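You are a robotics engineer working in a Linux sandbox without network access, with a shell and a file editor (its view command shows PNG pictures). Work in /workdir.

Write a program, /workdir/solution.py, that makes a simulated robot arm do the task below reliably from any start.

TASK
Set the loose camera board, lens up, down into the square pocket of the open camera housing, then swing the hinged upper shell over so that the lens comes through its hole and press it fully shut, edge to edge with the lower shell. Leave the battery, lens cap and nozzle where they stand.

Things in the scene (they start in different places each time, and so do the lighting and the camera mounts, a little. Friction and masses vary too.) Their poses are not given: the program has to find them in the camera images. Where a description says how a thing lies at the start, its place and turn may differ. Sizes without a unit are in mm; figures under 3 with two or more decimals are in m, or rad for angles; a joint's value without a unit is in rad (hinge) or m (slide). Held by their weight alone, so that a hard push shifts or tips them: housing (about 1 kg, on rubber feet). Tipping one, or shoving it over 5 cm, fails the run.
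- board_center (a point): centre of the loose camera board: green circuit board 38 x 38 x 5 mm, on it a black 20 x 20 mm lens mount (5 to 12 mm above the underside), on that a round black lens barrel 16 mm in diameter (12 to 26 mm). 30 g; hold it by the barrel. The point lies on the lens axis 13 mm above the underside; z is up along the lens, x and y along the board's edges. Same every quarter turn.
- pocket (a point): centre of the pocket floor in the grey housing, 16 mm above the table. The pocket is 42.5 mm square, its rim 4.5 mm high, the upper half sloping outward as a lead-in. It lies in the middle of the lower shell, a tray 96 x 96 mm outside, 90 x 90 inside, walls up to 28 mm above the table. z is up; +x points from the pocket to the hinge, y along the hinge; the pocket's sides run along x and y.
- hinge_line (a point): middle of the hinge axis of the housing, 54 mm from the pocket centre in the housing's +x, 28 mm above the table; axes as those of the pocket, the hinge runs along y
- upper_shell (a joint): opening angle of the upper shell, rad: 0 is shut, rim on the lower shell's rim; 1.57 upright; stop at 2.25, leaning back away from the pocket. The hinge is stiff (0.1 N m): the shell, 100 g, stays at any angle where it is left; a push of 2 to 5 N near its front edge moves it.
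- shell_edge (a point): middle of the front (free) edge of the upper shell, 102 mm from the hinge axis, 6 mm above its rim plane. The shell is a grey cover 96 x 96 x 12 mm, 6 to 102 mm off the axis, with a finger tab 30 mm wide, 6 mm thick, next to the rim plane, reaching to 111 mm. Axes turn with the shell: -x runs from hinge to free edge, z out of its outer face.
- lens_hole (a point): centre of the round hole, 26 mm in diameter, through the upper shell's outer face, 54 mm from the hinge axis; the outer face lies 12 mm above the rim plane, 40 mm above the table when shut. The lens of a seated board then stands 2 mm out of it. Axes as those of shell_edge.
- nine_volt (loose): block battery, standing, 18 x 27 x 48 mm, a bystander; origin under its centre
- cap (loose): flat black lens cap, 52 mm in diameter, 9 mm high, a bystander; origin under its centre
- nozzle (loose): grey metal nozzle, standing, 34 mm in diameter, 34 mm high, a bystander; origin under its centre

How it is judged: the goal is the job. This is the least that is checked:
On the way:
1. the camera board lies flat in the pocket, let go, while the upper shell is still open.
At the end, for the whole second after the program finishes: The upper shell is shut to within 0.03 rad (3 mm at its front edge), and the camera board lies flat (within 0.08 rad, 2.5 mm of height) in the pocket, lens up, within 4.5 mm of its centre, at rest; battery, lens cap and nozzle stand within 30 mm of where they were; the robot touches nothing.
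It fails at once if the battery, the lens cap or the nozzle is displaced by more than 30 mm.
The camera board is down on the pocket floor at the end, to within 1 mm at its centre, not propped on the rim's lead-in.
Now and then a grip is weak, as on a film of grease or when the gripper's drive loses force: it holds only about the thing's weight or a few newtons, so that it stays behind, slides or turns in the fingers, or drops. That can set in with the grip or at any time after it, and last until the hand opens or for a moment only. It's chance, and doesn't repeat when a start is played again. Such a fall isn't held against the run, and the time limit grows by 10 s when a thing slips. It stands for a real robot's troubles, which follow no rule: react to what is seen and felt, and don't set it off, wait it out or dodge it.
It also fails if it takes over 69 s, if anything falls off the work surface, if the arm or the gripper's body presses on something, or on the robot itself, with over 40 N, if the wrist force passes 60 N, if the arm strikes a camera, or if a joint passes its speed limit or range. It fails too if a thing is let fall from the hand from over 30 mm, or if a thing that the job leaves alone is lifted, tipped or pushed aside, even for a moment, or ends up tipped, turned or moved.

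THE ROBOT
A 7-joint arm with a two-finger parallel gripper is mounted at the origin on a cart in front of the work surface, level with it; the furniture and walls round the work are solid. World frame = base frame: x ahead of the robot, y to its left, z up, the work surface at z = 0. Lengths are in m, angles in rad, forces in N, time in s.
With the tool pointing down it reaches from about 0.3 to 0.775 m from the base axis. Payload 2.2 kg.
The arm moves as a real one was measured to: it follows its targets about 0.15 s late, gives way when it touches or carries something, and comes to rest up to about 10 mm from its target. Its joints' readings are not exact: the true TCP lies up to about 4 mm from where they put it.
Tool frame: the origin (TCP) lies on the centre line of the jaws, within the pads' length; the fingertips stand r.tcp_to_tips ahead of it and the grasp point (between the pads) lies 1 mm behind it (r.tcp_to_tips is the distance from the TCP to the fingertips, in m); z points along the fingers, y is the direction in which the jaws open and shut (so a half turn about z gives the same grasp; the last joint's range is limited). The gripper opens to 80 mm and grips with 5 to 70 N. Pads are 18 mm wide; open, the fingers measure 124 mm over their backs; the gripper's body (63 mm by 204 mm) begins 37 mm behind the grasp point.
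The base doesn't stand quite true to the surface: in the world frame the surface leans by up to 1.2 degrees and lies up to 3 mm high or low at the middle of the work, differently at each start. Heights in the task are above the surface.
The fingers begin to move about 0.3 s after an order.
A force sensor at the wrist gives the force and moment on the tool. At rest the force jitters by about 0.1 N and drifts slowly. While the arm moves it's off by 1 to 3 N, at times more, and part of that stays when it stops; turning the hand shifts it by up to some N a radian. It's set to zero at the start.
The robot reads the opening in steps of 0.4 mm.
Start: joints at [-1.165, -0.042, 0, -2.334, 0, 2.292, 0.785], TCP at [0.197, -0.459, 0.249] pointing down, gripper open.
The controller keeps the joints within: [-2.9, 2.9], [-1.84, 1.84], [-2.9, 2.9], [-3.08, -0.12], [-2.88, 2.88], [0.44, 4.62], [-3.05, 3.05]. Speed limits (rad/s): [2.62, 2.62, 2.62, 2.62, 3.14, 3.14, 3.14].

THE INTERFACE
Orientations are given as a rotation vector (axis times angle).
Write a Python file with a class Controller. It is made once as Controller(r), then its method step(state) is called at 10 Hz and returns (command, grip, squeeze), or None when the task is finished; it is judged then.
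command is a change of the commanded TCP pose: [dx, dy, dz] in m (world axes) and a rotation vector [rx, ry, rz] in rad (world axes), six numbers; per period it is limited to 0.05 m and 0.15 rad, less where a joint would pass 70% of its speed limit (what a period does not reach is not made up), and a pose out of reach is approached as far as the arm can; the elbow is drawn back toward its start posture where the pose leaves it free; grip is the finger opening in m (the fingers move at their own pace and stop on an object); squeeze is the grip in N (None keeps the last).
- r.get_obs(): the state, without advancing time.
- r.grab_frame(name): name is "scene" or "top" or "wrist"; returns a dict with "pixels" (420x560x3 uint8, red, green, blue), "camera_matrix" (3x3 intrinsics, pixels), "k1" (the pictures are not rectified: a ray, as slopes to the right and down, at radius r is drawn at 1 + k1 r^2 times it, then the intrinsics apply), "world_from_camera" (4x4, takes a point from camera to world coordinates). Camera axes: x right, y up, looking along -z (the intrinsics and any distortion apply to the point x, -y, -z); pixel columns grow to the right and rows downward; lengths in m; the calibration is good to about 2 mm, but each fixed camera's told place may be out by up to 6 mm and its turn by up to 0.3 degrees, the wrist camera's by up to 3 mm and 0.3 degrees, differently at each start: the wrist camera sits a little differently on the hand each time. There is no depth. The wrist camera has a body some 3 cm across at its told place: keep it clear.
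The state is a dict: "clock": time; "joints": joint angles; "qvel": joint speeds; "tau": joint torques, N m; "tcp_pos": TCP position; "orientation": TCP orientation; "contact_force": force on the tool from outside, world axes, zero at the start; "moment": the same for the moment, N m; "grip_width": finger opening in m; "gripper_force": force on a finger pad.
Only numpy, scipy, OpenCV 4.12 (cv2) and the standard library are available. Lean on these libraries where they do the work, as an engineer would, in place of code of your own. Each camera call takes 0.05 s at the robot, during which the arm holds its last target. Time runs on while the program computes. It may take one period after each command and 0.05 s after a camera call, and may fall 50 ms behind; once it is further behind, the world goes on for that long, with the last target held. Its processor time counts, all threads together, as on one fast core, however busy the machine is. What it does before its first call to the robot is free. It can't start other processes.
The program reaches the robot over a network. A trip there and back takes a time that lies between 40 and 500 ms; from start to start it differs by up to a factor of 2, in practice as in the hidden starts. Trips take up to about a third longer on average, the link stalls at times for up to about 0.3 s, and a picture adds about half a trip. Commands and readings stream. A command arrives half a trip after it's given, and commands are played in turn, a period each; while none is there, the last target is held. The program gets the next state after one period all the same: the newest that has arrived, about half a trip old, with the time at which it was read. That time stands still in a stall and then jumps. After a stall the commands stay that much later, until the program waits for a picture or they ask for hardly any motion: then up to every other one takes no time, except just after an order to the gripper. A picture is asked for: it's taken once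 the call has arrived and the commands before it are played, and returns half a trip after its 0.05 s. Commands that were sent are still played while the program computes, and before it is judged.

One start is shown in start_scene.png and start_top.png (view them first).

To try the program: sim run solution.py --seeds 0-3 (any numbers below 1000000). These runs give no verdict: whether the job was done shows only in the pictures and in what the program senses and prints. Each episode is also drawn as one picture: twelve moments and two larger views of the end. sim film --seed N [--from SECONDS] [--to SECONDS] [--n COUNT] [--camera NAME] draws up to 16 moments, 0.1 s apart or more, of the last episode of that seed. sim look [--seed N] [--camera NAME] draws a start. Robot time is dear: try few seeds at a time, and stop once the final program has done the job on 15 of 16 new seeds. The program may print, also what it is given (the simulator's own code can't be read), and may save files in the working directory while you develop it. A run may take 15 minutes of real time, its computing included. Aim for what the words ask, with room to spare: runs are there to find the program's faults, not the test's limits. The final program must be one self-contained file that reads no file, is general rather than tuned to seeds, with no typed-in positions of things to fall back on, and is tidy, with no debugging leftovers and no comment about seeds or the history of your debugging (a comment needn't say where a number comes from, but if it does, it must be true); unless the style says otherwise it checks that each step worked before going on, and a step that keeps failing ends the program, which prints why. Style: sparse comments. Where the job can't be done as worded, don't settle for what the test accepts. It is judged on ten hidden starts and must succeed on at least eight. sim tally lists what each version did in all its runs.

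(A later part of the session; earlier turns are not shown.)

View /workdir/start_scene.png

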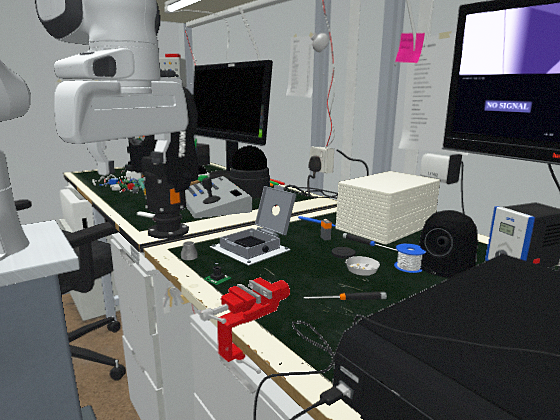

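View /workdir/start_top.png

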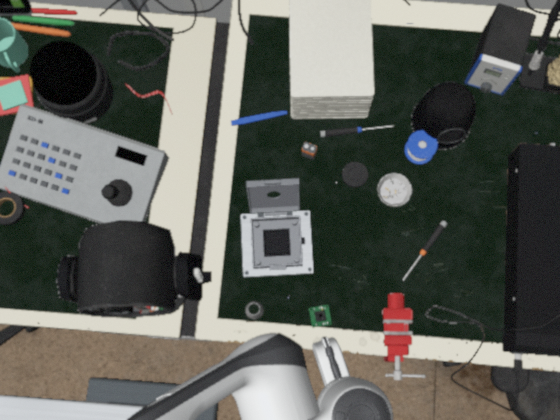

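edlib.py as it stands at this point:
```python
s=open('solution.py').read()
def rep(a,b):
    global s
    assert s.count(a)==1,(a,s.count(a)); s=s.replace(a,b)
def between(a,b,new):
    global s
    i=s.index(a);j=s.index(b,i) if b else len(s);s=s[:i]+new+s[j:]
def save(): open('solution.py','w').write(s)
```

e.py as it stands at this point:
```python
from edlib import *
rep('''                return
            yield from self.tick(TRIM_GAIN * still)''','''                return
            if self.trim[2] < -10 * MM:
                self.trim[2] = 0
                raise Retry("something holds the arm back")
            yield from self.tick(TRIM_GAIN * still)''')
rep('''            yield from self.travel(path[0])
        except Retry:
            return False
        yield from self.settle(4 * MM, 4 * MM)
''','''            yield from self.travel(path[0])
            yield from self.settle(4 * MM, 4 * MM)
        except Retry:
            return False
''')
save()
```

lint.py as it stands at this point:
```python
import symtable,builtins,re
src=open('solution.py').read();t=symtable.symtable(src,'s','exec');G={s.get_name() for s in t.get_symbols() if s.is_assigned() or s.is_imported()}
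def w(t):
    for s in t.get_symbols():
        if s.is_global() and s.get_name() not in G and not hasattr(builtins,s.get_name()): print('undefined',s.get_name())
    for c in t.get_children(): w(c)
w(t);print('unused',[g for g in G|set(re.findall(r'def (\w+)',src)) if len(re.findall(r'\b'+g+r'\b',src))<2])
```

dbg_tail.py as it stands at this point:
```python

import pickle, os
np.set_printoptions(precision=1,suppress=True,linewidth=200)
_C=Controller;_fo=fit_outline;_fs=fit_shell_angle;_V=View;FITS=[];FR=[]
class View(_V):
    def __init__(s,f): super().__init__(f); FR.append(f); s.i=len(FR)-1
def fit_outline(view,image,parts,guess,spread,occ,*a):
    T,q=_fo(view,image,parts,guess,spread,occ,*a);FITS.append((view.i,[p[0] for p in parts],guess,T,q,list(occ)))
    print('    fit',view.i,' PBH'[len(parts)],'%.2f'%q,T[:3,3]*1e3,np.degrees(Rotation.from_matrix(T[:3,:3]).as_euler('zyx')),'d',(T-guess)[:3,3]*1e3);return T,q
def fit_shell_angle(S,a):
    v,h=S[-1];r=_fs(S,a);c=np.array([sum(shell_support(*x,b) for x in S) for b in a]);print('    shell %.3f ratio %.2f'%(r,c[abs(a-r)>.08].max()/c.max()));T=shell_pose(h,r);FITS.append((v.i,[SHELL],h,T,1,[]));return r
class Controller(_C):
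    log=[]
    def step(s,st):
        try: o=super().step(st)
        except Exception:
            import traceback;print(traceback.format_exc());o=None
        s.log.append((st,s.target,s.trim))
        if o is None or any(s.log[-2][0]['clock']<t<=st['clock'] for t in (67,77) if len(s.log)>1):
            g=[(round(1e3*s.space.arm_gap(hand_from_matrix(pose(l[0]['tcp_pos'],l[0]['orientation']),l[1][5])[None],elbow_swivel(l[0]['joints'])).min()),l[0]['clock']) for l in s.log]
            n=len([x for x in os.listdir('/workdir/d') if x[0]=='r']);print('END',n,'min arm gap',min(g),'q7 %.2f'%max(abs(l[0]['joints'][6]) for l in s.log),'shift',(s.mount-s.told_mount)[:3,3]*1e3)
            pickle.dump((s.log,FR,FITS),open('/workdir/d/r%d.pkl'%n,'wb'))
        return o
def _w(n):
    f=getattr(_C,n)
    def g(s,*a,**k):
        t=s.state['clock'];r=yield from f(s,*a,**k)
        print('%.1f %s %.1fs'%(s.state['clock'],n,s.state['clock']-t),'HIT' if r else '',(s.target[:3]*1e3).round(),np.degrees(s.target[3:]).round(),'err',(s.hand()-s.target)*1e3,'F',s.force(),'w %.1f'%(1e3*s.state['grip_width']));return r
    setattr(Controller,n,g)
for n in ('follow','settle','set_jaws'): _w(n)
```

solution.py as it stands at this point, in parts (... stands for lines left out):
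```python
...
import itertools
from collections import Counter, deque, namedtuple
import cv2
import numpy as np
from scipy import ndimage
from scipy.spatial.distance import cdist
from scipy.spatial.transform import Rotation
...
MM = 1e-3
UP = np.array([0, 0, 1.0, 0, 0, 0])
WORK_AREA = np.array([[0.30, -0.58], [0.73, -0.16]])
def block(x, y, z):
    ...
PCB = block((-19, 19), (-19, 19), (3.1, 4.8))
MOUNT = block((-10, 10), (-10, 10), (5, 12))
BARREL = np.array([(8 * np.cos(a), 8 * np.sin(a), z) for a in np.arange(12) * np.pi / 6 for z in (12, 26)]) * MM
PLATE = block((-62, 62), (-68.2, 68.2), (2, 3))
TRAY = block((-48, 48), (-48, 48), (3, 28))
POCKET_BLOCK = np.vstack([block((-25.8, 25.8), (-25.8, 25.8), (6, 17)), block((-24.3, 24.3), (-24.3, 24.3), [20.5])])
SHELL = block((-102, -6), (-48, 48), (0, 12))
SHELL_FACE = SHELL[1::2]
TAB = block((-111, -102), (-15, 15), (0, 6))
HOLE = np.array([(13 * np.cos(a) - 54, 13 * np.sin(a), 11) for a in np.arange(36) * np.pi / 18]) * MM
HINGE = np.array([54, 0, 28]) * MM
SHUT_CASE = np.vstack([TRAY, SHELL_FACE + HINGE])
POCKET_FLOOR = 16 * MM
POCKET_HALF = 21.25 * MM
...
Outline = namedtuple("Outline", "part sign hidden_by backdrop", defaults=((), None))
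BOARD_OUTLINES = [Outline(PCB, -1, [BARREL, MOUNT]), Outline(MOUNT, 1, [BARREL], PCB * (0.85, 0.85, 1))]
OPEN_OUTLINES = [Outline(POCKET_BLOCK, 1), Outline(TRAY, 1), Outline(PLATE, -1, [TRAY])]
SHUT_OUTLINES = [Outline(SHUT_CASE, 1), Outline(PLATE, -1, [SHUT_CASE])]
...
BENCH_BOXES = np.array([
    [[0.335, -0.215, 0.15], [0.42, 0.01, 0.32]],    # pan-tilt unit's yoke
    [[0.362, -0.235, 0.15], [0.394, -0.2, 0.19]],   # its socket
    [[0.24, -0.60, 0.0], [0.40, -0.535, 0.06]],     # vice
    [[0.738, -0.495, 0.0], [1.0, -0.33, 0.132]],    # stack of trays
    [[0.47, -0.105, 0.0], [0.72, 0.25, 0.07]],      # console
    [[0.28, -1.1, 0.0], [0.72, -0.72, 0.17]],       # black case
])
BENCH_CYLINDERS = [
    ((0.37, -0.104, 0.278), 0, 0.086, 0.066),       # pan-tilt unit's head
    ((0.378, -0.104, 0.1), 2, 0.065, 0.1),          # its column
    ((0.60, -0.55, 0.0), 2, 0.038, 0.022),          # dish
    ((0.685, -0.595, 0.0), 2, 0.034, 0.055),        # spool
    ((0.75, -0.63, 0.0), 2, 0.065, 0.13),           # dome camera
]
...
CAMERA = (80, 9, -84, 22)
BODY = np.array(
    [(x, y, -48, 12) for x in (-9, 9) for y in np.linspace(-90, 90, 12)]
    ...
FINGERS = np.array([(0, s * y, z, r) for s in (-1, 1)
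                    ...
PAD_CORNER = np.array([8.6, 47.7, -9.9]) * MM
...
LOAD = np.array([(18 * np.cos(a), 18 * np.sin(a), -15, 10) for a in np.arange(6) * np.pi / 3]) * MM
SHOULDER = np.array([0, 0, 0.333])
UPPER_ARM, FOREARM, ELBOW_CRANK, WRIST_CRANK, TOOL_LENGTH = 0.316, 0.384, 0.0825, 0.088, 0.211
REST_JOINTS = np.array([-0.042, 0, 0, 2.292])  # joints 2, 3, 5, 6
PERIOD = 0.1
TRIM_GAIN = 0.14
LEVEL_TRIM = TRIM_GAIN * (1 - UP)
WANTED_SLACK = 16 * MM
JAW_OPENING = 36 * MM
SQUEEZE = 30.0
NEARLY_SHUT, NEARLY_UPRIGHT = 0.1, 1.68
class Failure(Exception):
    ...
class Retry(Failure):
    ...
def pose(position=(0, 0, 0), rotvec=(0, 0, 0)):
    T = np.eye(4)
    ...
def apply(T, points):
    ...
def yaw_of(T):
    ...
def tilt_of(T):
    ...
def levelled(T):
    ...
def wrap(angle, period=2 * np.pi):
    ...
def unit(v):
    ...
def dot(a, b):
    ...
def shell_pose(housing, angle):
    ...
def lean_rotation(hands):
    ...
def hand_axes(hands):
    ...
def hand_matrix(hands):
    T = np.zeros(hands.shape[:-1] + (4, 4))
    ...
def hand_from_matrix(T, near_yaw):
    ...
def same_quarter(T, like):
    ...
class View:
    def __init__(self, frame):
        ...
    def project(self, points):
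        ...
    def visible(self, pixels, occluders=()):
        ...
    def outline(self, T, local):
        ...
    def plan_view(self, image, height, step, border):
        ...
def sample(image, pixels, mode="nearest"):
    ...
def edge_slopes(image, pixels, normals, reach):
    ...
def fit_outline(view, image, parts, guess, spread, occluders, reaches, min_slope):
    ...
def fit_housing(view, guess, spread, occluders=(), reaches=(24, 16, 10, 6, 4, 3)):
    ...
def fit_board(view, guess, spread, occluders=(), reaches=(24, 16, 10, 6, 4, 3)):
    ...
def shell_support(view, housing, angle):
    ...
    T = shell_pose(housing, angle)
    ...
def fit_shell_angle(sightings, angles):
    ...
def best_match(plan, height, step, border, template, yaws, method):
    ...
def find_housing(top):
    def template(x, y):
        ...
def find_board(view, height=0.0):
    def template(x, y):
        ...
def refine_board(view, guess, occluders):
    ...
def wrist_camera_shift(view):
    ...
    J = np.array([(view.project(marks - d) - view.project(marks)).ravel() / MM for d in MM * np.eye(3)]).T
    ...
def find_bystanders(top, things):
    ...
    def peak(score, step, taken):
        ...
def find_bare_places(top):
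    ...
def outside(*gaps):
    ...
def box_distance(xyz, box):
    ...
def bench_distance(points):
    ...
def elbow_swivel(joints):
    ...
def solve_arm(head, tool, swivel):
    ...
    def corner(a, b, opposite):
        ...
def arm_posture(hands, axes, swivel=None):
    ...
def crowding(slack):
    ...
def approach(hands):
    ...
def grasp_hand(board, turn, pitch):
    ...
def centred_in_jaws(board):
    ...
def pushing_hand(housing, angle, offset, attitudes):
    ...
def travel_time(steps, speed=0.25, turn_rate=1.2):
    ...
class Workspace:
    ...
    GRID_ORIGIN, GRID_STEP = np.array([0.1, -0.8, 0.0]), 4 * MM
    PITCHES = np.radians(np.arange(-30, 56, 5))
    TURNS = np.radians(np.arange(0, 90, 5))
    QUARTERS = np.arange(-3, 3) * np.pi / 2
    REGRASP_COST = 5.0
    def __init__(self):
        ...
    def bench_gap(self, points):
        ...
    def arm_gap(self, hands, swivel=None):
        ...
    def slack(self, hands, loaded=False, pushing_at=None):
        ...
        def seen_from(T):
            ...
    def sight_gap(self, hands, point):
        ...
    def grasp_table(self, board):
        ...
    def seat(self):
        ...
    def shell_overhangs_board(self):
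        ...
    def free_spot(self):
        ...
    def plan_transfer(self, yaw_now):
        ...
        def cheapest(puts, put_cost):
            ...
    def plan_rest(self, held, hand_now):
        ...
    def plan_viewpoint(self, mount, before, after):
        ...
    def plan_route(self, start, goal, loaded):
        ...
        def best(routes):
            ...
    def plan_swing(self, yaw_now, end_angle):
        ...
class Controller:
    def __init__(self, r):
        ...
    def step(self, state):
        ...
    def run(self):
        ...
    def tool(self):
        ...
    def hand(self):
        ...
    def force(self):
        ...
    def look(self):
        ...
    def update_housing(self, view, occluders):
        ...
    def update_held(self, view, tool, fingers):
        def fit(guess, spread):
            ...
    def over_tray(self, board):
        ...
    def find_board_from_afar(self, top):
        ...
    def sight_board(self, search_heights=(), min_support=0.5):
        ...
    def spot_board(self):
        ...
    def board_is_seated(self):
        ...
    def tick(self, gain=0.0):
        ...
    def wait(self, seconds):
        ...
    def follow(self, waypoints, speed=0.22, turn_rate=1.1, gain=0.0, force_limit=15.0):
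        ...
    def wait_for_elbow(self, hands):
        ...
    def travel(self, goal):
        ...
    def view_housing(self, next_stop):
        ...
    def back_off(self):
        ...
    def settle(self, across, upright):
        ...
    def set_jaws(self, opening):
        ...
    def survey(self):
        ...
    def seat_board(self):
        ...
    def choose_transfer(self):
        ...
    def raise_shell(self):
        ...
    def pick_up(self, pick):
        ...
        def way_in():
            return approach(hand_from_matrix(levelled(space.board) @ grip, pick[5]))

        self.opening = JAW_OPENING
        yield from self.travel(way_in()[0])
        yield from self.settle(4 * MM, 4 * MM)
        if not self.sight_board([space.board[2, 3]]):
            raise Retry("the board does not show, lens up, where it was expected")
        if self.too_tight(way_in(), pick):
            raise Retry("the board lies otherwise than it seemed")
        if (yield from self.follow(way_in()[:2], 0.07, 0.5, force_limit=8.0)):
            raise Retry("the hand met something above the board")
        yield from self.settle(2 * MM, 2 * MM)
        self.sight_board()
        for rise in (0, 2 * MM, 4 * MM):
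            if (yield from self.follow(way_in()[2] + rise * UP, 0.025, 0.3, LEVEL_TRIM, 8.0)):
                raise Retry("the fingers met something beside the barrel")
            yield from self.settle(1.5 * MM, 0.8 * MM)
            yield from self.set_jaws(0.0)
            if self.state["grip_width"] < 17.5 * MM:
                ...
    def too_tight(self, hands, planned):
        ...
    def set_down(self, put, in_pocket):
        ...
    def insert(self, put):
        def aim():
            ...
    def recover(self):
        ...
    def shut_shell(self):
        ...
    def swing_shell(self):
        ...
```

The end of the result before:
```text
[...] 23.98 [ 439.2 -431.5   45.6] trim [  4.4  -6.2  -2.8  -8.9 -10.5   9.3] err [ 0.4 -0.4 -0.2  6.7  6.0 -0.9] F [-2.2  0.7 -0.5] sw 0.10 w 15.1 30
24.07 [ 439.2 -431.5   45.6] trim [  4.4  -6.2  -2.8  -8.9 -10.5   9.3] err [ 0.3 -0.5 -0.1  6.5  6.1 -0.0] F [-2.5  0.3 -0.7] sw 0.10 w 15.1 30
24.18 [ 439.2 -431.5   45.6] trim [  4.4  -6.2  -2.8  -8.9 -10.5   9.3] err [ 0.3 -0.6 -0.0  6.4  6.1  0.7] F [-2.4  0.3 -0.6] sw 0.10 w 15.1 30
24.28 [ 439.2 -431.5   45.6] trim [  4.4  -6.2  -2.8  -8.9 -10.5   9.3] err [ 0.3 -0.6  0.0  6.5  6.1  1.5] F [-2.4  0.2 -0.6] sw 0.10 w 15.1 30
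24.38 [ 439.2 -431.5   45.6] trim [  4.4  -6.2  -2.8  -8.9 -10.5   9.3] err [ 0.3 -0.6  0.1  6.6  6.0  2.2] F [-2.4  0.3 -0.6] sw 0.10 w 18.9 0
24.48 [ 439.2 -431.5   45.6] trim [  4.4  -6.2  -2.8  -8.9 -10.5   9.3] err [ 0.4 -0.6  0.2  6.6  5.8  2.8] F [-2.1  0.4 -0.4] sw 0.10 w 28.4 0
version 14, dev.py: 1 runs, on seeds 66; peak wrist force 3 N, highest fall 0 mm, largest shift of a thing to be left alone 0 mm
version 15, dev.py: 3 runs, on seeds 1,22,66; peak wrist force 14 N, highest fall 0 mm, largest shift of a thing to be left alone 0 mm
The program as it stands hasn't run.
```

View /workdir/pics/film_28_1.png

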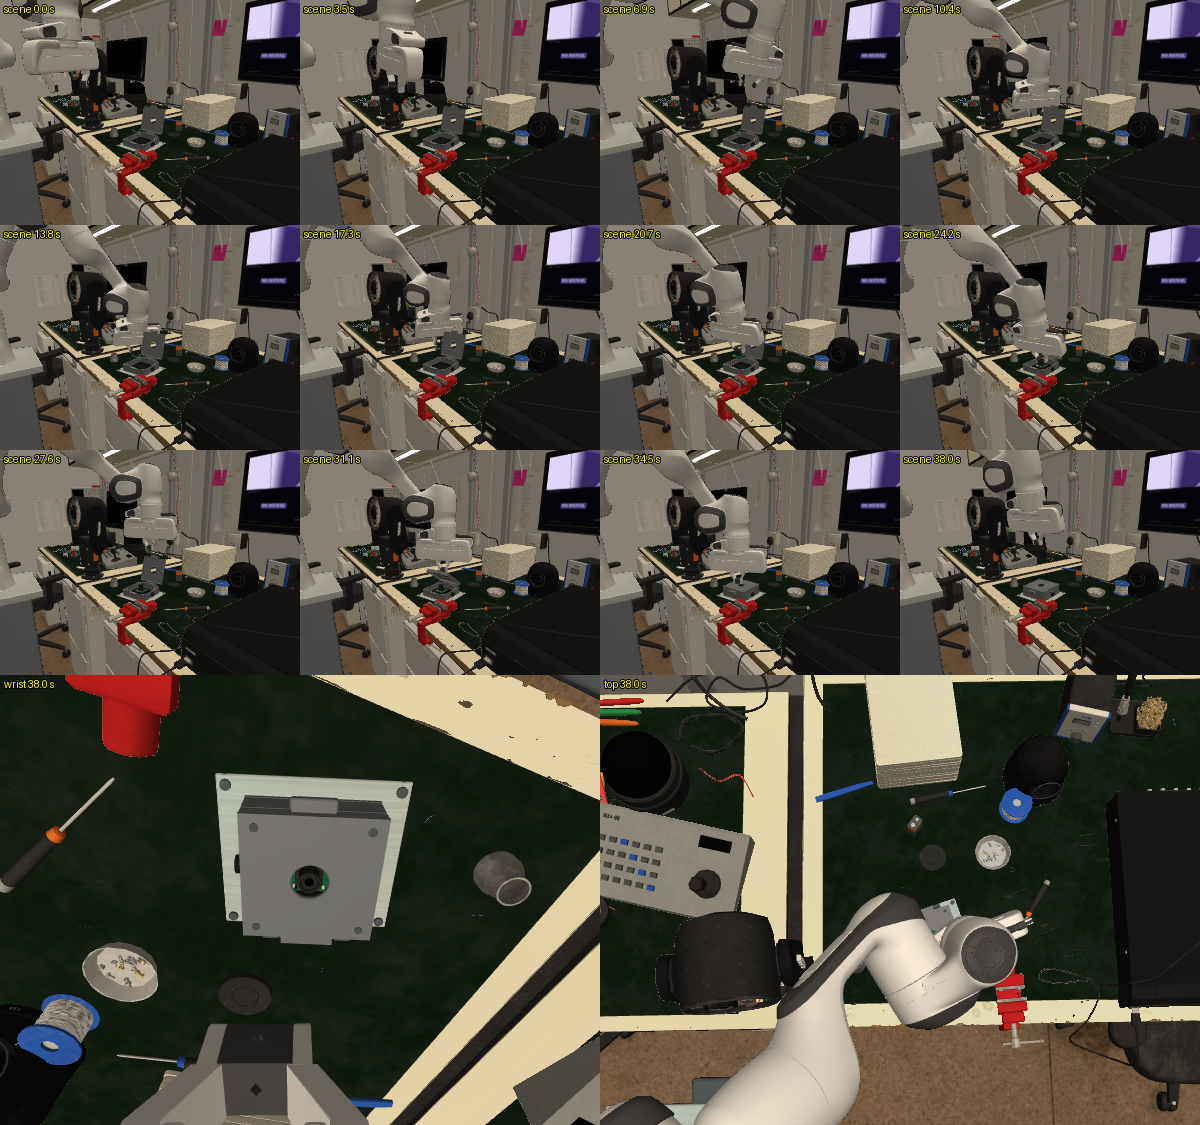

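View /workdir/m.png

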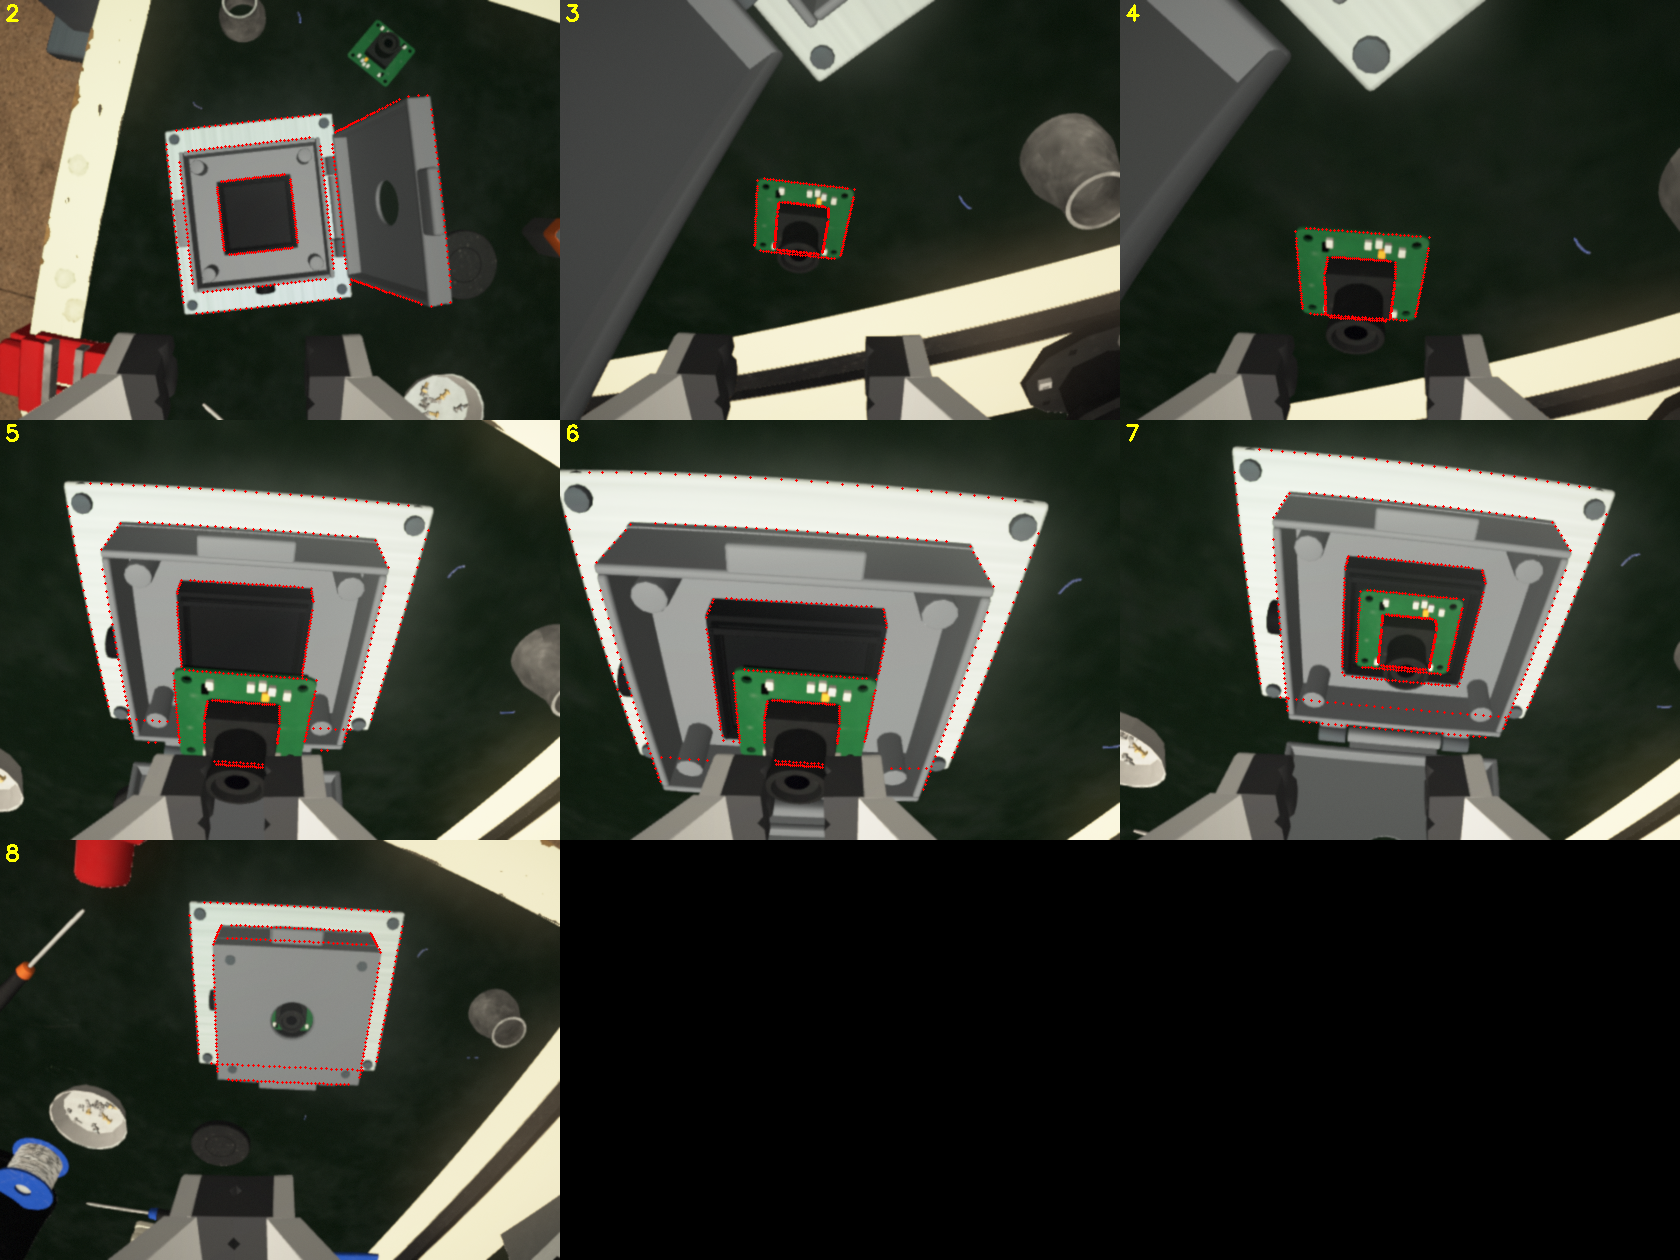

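```bash
cd /workdir; cat > e.py <<'E'
from edlib import *
rep('''            yield from self.set_jaws(0.0)
            if self.state["grip_width"] < 17.5 * MM:''','''            yield from self.grip()
            if self.state["grip_width"] < 17.5 * MM:''')
rep('''    # The job
''','''    def grip(self):
        yield from self.set_jaws(0.0)
        if self.state["gripper_force"] < SQUEEZE / 2:
            print("Trying again: the grip feels weak")
            yield from self.set_jaws(JAW_OPENING)
            yield from self.set_jaws(0.0)

    # The job
''')
save()
E
python3 e.py; python3 lint.py; cat > inj.py <<'E'

_ins=Controller.insert
def _bad(s,put):
    if getattr(s,'done_',0):
        yield from _ins(s,put);return
    s.done_=1
    n=len([x for x in os.listdir('/workdir/d') if x[0]=='r'])
    off=s.space.housing[:3,:3]@(np.array([-.016,.008,.008]) if s.space.housing[0,3]<.42 else np.array([0,-.034,.016]))
    print('inject',off*1e3)
    yield from s.follow(put+np.r_[off,0,0,0],.07,force_limit=5)
    s.opening=JAW_OPENING
    yield from s.wait(.7)
    s.held=None
    raise Retry('injected')
Controller.insert=_bad
E
cat solution.py dbg_tail.py inj.py > dev.py; sim run dev.py --seeds 6,106 > o.txt; cut -c1-150 o.txt | awk '/inject/{p=1} /^seed/{p=0;print} p' | grep -v settle
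```

```text
unused ['Controller']
seed 6: ran (50.84 s, 1.84 s of it while the program computed)
    inject [ -2.8 -33.9  16. ]
    17.4 follow 0.9s  [ 554. -272.   60.] [ 33. -23.  55.] err [ -8.9   3.2  14.6 -17.2  -9.3 -22.6] F [-2.   0.5 -1. ] w 15.5
    Trying again: injected
    19.0 set_jaws 0.9s  [ 554. -272.   60.] [ 33. -23.  55.] err [ -0.7  -1.3   1.6 -12.  -11.4 -21. ] F [-1.9 -1.  -0.5] w 35.9
    20.1 follow 1.1s  [ 537. -297.  108.] [ 32. -23.  54.] err [ 10.3  -4.1  -9.1 -20.6 -18.7   3.2] F [-1.6 -1.4  0.1] w 35.9
        fit 5 B 0.86 [ 556.6 -245.8   19.7] [-4.6  0.1 -0. ] d [0.6 0.2 2. ]
        fit 5 B 0.99 [ 556.4 -247.    20. ] [-4.5  1.4 -8.5] d [-0.2 -1.2  0.4]
        fit 5 B 0.76 [ 556.6 -244.5   11.9] [-4.7 -0.  -0. ] d [-1.4 -2.5 10.2]
        fit 5 B 0.99 [ 556.4 -247.    19.9] [-4.4  1.4 -8.7] d [-1.6 -5.  18.2]
        fit 5 B 0.99 [ 556.4 -247.    19.8] [-4.5  1.3 -8.6] d [-1.6 -5.  18.1]
        fit 5 B 0.99 [ 556.4 -247.1   19.9] [-4.5  1.4 -9. ] d [-1.6 -5.1 18.2]
        fit 5 B 0.99 [ 556.4 -247.    19.9] [-4.4  1.6 -8.8] d [-1.6 -5.  18.2]
        fit 5 B 0.99 [ 556.4 -247.    19.9] [-4.5  1.1 -8.8] d [-1.6 -5.  18.2]
        fit 5 B 0.99 [ 556.4 -247.2   20.4] [-4.4  1.5 -9.2] d [-0.  -0.2  0.6]
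        fit 5 H 0.88 [ 556.8 -238.5    1.8] [-4.8  0.3  0. ] d [-0.2 -0.2  0.1]
    21.5 follow 1.3s  [ 537. -269.   89.] [ 37. -29.  57.] err [ -0.  -10.4   4.7 -51.8  64.4 -24.6] F [-0.7  0.4 -0. ] w 35.9
        fit 6 B 0.83 [ 557.  -246.    20.1] [-4.2  0.1 -0.1] d [-1.   0.   0.1]
        fit 6 B 0.97 [ 556.9 -247.    20. ] [-4.7  1.  -9.2] d [-1.1 -1.   0. ]
        fit 6 B 0.97 [ 556.9 -247.    19.8] [-4.6  0.8 -8.9] d [-1.1 -1.  -0.2]
        fit 6 B 0.97 [ 556.9 -247.1   20.2] [-4.6  0.9 -9.5] d [-1.1 -1.1  0.2]
        fit 6 B 0.97 [ 556.9 -247.    20.1] [-4.6  1.3 -9.3] d [-1.1 -1.   0.1]
        fit 6 B 0.97 [ 556.9 -247.    20. ] [-4.7  0.5 -9.2] d [-1.1 -1.  -0. ]
        fit 6 B 0.97 [ 556.9 -247.    20.1] [-4.7  0.9 -9.4] d [-0.  -0.1  0.3]
        fit 6 H 0.89 [ 557.1 -238.4    1.8] [-4.8  0.3  0. ] d [ 0.3  0.  -0. ]
    23.2 follow 1.5s  [ 557. -243.   58.] [ 37. -29.  58.] err [-8.9 -0.7  4.9  8.  30.3  6.9] F [-0.7 -1.  -0.6] w 35.9
        fit 7 B 0.98 [ 556.9 -247.3   20.6] [-4.4  0.9 -9.3] d [ 0.  -0.3  0.5]
        fit 7 B 0.98 [ 556.9 -247.2   20.2] [-4.5  1.  -8.1] d [-0.   0.1 -0.3]
        fit 7 H 0.66 [ 556.3 -237.9    0.5] [-5.1  0.3  0.1] d [-0.8  0.5 -1.3]
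    25.7 follow 1.1s  [ 557. -244.   46.] [ 38. -29.  57.] err [ 1.   1.1  1.5 -2.   2.1  3.1] F [-1.4 -1.1 -0.9] w 35.9
    28.6 set_jaws 0.9s  [ 557. -244.   46.] [ 38. -29.  57.] err [ 1.6 -0.7 -0.6 -2.1 -0.6  3.1] F [-1.3 -0.5  2.6] w 15.5
    29.8 follow 1.2s  [ 537. -270.   89.] [ 38. -29.  57.] err [  8.9  -4.3  -9.  -19.4 -30.5  -5.8] F [-1.4 -1.9 -0.9] w 15.5
    30.4 follow 0.6s  [ 536. -269.   82.] [ 45. -31.  55.] err [ -1.   -0.7   0.3 -79.8  15.3  32.4] F [-2.4 -0.9 -0.7] w 15.5
        fit 8 B 1.00 [ 532.4 -270.9   52.4] [-4.1  0.1 -2.3] d [-0.2 -0.1 -0. ]
        fit 8 H 0.92 [ 557.2 -238.2    1.9] [-4.9  0.3  0.1] d [ 0.9 -0.3  1.4]
    32.1 follow 1.4s  [ 558. -238.   56.] [ 45. -31.  55.] err [-8.  -0.3  3.5 12.2 19.8 20.5] F [-0.9 -0.  -0.4] w 15.5
        fit 9 B 1.00 [ 555.  -238.1   30.3] [-4.   0.2  0.2] d [ 0. -0. -0.]
        fit 9 H 0.74 [ 556.7 -237.8    1.1] [-5.1  0.3  0.2] d [-0.5  0.3 -0.8]
    34.1 follow 0.9s  [ 557. -238.   50.] [ 45. -32.  54.] err [-0.6  0.1  1.6  9.2  9.9 10.7] F [-1.5 -0.6 -0.8] w 15.5
    35.5 follow 1.2s HIT [ 557. -238.   40.] [ 45. -32.  54.] err [ 0.8  0.1  3.3  9.   4.4 -1.2] F [-2.  -0.4  3.5] w 15.5
    36.6 set_jaws 0.9s  [ 557. -238.   40.] [ 45. -32.  54.] err [ 1.2  0.2  0.6  8.5  2.8 -5. ] F [-1.5 -0.4 -0.5] w 35.9
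    37.7 follow 1.1s  [ 537. -268.   78.] [ 45. -32.  54.] err [ 15.9  -3.3  -8.5 -18.8 -44.8 -16.5] F [-1.4 -0.8  0.5] w 35.9
        fit 10 B 0.97 [ 558.2 -238.6   17.1] [-4.1 -0.  -0.1] d [ 0.2 -0.6 -0. ]
        fit 10 B 0.98 [ 558.1 -238.7   17.5] [-4.1 -0.  -1.1] d [-0.  -0.2  0.4]
        fit 10 H 0.86 [ 557.2 -237.9    1.5] [-4.8  0.3  0.1] d [ 0.5 -0.1  0.3]
    40.4 follow 2.6s  [ 682. -277.  108.] [ 9.  7. -5.] err [  0.9   5.4   4.8  59.8 -77.8  79. ] F [-1.6 -0.2  0.6] w 0.4
    44.2 follow 3.5s  [ 525. -263.   62.] [19. 13. -5.] err [  3.6  -3.7   4.4 -43.4 -14.2 -18.8] F [-0.3 -0.2  0.7] w 0.4
    45.6 follow 1.4s HIT [ 525. -263.   44.] [19. 13. -5.] err [ -0.3  -1.7  11.6 -26.5  -3.9 -19.8] F [-2.3 -0.  10.9] w 0.4
    47.0 follow 1.2s  [ 535. -278.  110.] [17. 13. -6.] err [  4.9   1.  -13.  -12.2 -30.9   0.4] F [-1.6 -0.7  0.2] w 0.4
    48.5 follow 1.5s  [ 504. -304.  194.] [ 29. -28.  46.] err [   5.7   -1.7   -9.1   -9.5  114.5 -141.3] F [-2.2 -0.3  1.7] w 0.4
        fit 11 B 0.70 [ 557.2 -238.3    1.8] [-4.8  0.3  0.1] d [-0.  -0.4  0.4]
        shell 0.060 ratio 0.65
    The board is seated and the shell is shut.
    END 22 min arm gap (25, 23.2333) q7 1.60 shift [-0.4 -1.2  2.2]
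seed 106: ran (49.99 s, 1.44 s of it while the program computed)
    inject [-15.8   8.3   8. ]
    17.2 follow 1.1s  [ 339. -361.   48.] [  10.  -23. -156.] err [-1.1  2.7  8.5 22.6 17.7 -6.4] F [ 0.3 -0.2  0.9] w 15.1
    Trying again: injected
    18.9 set_jaws 0.9s  [ 339. -361.   48.] [  10.  -23. -156.] err [  1.9   3.5   1.6  15.8  -1.6 -16.7] F [ 0.7 -0.8  0.8] w 35.9
    19.9 follow 1.1s  [ 324. -366.  102.] [  11.  -23. -157.] err [ 16.2  -3.  -25.3 -19.4  -7.1  -3.4] F [ 1.5 -1.5  1.3] w 35.9
        fit 5 B 0.99 [ 338.7 -357.3   18.3] [-1.9 -0.   0.1] d [-1.3 -1.3  3.5]
        fit 5 B 0.98 [ 338.7 -357.3   18.3] [-2.  -0.3  0.3] d [-0.  -0.   0.1]
        fit 5 B 0.98 [ 339.9 -356.8   17. ] [-1.8 -0.2  0.3] d [-14.1  -6.8  18.2]
        fit 5 B 0.98 [ 339.2 -357.2   17.9] [-2.2 -0.9  0.7] d [-0.7 -0.4  0.9]
        fit 5 H 0.76 [ 357.  -370.2   -1.4] [-1.5 -0.1  0.3] d [ 1.7 -0.9 -0.1]
    24.1 follow 4.0s  [ 326. -366.   97.] [ 11. -17.  33.] err [   0.2    3.1    3.3   11.7   -4.4 -124.8] F [-1.5 -1.5 -0. ] w 35.9
        fit 6 B 0.99 [ 335.  -358.1   17.4] [-2.1 -0.2  0. ] d [ 1.  -0.1 -0.9]
        fit 6 B 0.99 [ 335.1 -358.1   17.7] [-2.1 -1.9  0.6] d [0.2 0.1 0.3]
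        fit 6 H 0.79 [ 354.5 -370.1   -2. ] [-1.4 -0.1  0.3] d [-2.5  0.1 -0.7]
    25.8 follow 1.3s  [ 335. -358.   54.] [ 11. -17.  33.] err [-4.8  4.4 10.1 17.8 10.6 -3.5] F [-1.6 -0.5 -0.4] w 35.9
        fit 7 B 1.00 [ 334.7 -358.3   17.4] [-1.9 -0.3  0.2] d [-0.2 -0.2  0.1]
        fit 7 B 0.99 [ 334.9 -358.3   17.8] [-2.  -1.1  0.6] d [0.2 0.1 0.4]
        fit 7 H 0.87 [ 354.5 -370.3   -1.9] [-1.3 -0.2  0.3] d [-0.  -0.2  0.1]
    27.9 follow 1.1s  [ 335. -358.   42.] [ 11. -17.  33.] err [-0.3  0.5  3.2  8.5  7.4 -4.8] F [-1.2 -1.2  0.2] w 35.9
    29.1 set_jaws 1.0s  [ 335. -358.   42.] [ 11. -17.  33.] err [ 0.4 -0.3  0.5  8.   6.2 -4.8] F [-0.9 -0.9 -0.2] w 15.1
    30.3 follow 1.2s  [ 322. -367.   96.] [ 11. -17.  33.] err [  9.8  -8.7 -13.6 -24.2  -5.2   2.5] F [-1.2 -1.  -0.4] w 15.1
    31.0 follow 0.7s  [ 344. -379.   94.] [ 11. -17.  33.] err [-14.9   1.3  -2.8 -35.1 -13.5 -11.4] F [-1.9 -1.1 -1.6] w 15.1
        fit 8 B 1.00 [ 344.6 -380.    68.7] [-1.5 -1.4 -0.6] d [-0.2  0.3  0. ]
        fit 8 H 0.87 [ 354.5 -370.3   -1.9] [-1.3 -0.3  0.4] d [0. 0. 0.]
    32.7 follow 1.4s  [ 355. -371.   51.] [ 11. -17.  34.] err [-3.9  2.6  7.5 15.6 -0.9  3.4] F [-1.5 -1.8 -0.8] w 15.1
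        fit 9 B 1.00 [ 353.  -368.1   27.6] [-1.  -0.5  1.2] d [0.  0.  0.1]
        fit 9 H 0.92 [ 354.4 -370.4   -1.9] [-1.3 -0.3  0.4] d [-0.1 -0.1  0. ]
    33.8 follow 1.0s  [ 355. -371.   46.] [ 11. -17.  33.] err [-1.5  1.   4.2 11.3 -1.8  0.4] F [-1.3 -1.2 -0.2] w 15.1
    35.5 follow 1.4s HIT [ 355. -371.   34.] [ 11. -17.  33.] err [ 0.6 -0.2  4.6  5.7 -1.2 -3.6] F [-1.8 -0.5  4.2] w 15.1
    36.7 set_jaws 1.0s  [ 355. -371.   34.] [ 11. -17.  33.] err [1.3 0.1 1.6 3.7 2.7 5.7] F [-0.9 -1.5  0.1] w 35.9
    37.8 follow 1.1s  [ 343. -379.   90.] [ 11. -16.  34.] err [ 11.9  -8.5 -11.9 -25.3 -18.1   2.4] F [-1.5 -1.4  0.5] w 35.9
        fit 10 B 0.99 [ 355.9 -371.8   13.4] [-1.3 -0.1  0.1] d [-0.1  0.2 -0.7]
        fit 10 B 0.99 [ 356.1 -371.7   13.9] [-1.3 -1.5  0.5] d [0.2 0.1 0.4]
        fit 10 H 0.94 [ 354.4 -370.3   -1.9] [-1.3 -0.4  0.4] d [-0.   0.  -0.1]
    40.0 follow 2.0s  [ 482. -374.  107.] [ 7. 22. 44.] err [   0.     8.    18.2   22.7 -167.2  -21.5] F [-0.2 -2.2 -0.9] w 0.4
    44.0 follow 3.6s  [ 324. -370.   58.] [19.  0. 44.] err [  0.3  -1.4   6.2 -79.1  12.1  -8.8] F [-0.9 -1.1  0.7] w 0.4
    45.4 follow 1.4s HIT [ 324. -370.   40.] [19.  0. 44.] err [ -1.9  -1.5   9.7 -23.5  14.4  -6.8] F [-3.1 -0.9 10. ] w 0.4
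    46.8 follow 1.2s  [ 323. -385.  105.] [18.  1. 43.] err [  6.8  -1.5  -9.8 -16.5 -23.5   3.1] F [-1.7 -2.3 -0.2] w 0.4
    47.7 follow 0.9s  [ 317. -417.  202.] [ 23. -22.  46.] err [ -2.   -0.9 -19.4 -52.5 124.5 -32.4] F [-1.  -1.6  1.3] w 0.4
        fit 11 B 0.60 [ 354.6 -370.    -1.2] [-1.3 -0.4  0.4] d [0.1 0.3 0.7]
        shell 0.000 ratio 0.79
    The board is seated and the shell is shut.
    END 21 min arm gap (25, 10.35) q7 1.85 shift [-0.3 -0.7  0.8]
seed 6 drawn, picture: /workdir/pics/film_30_6.png
seed 106 drawn, picture: /workdir/pics/film_30_106.png
```

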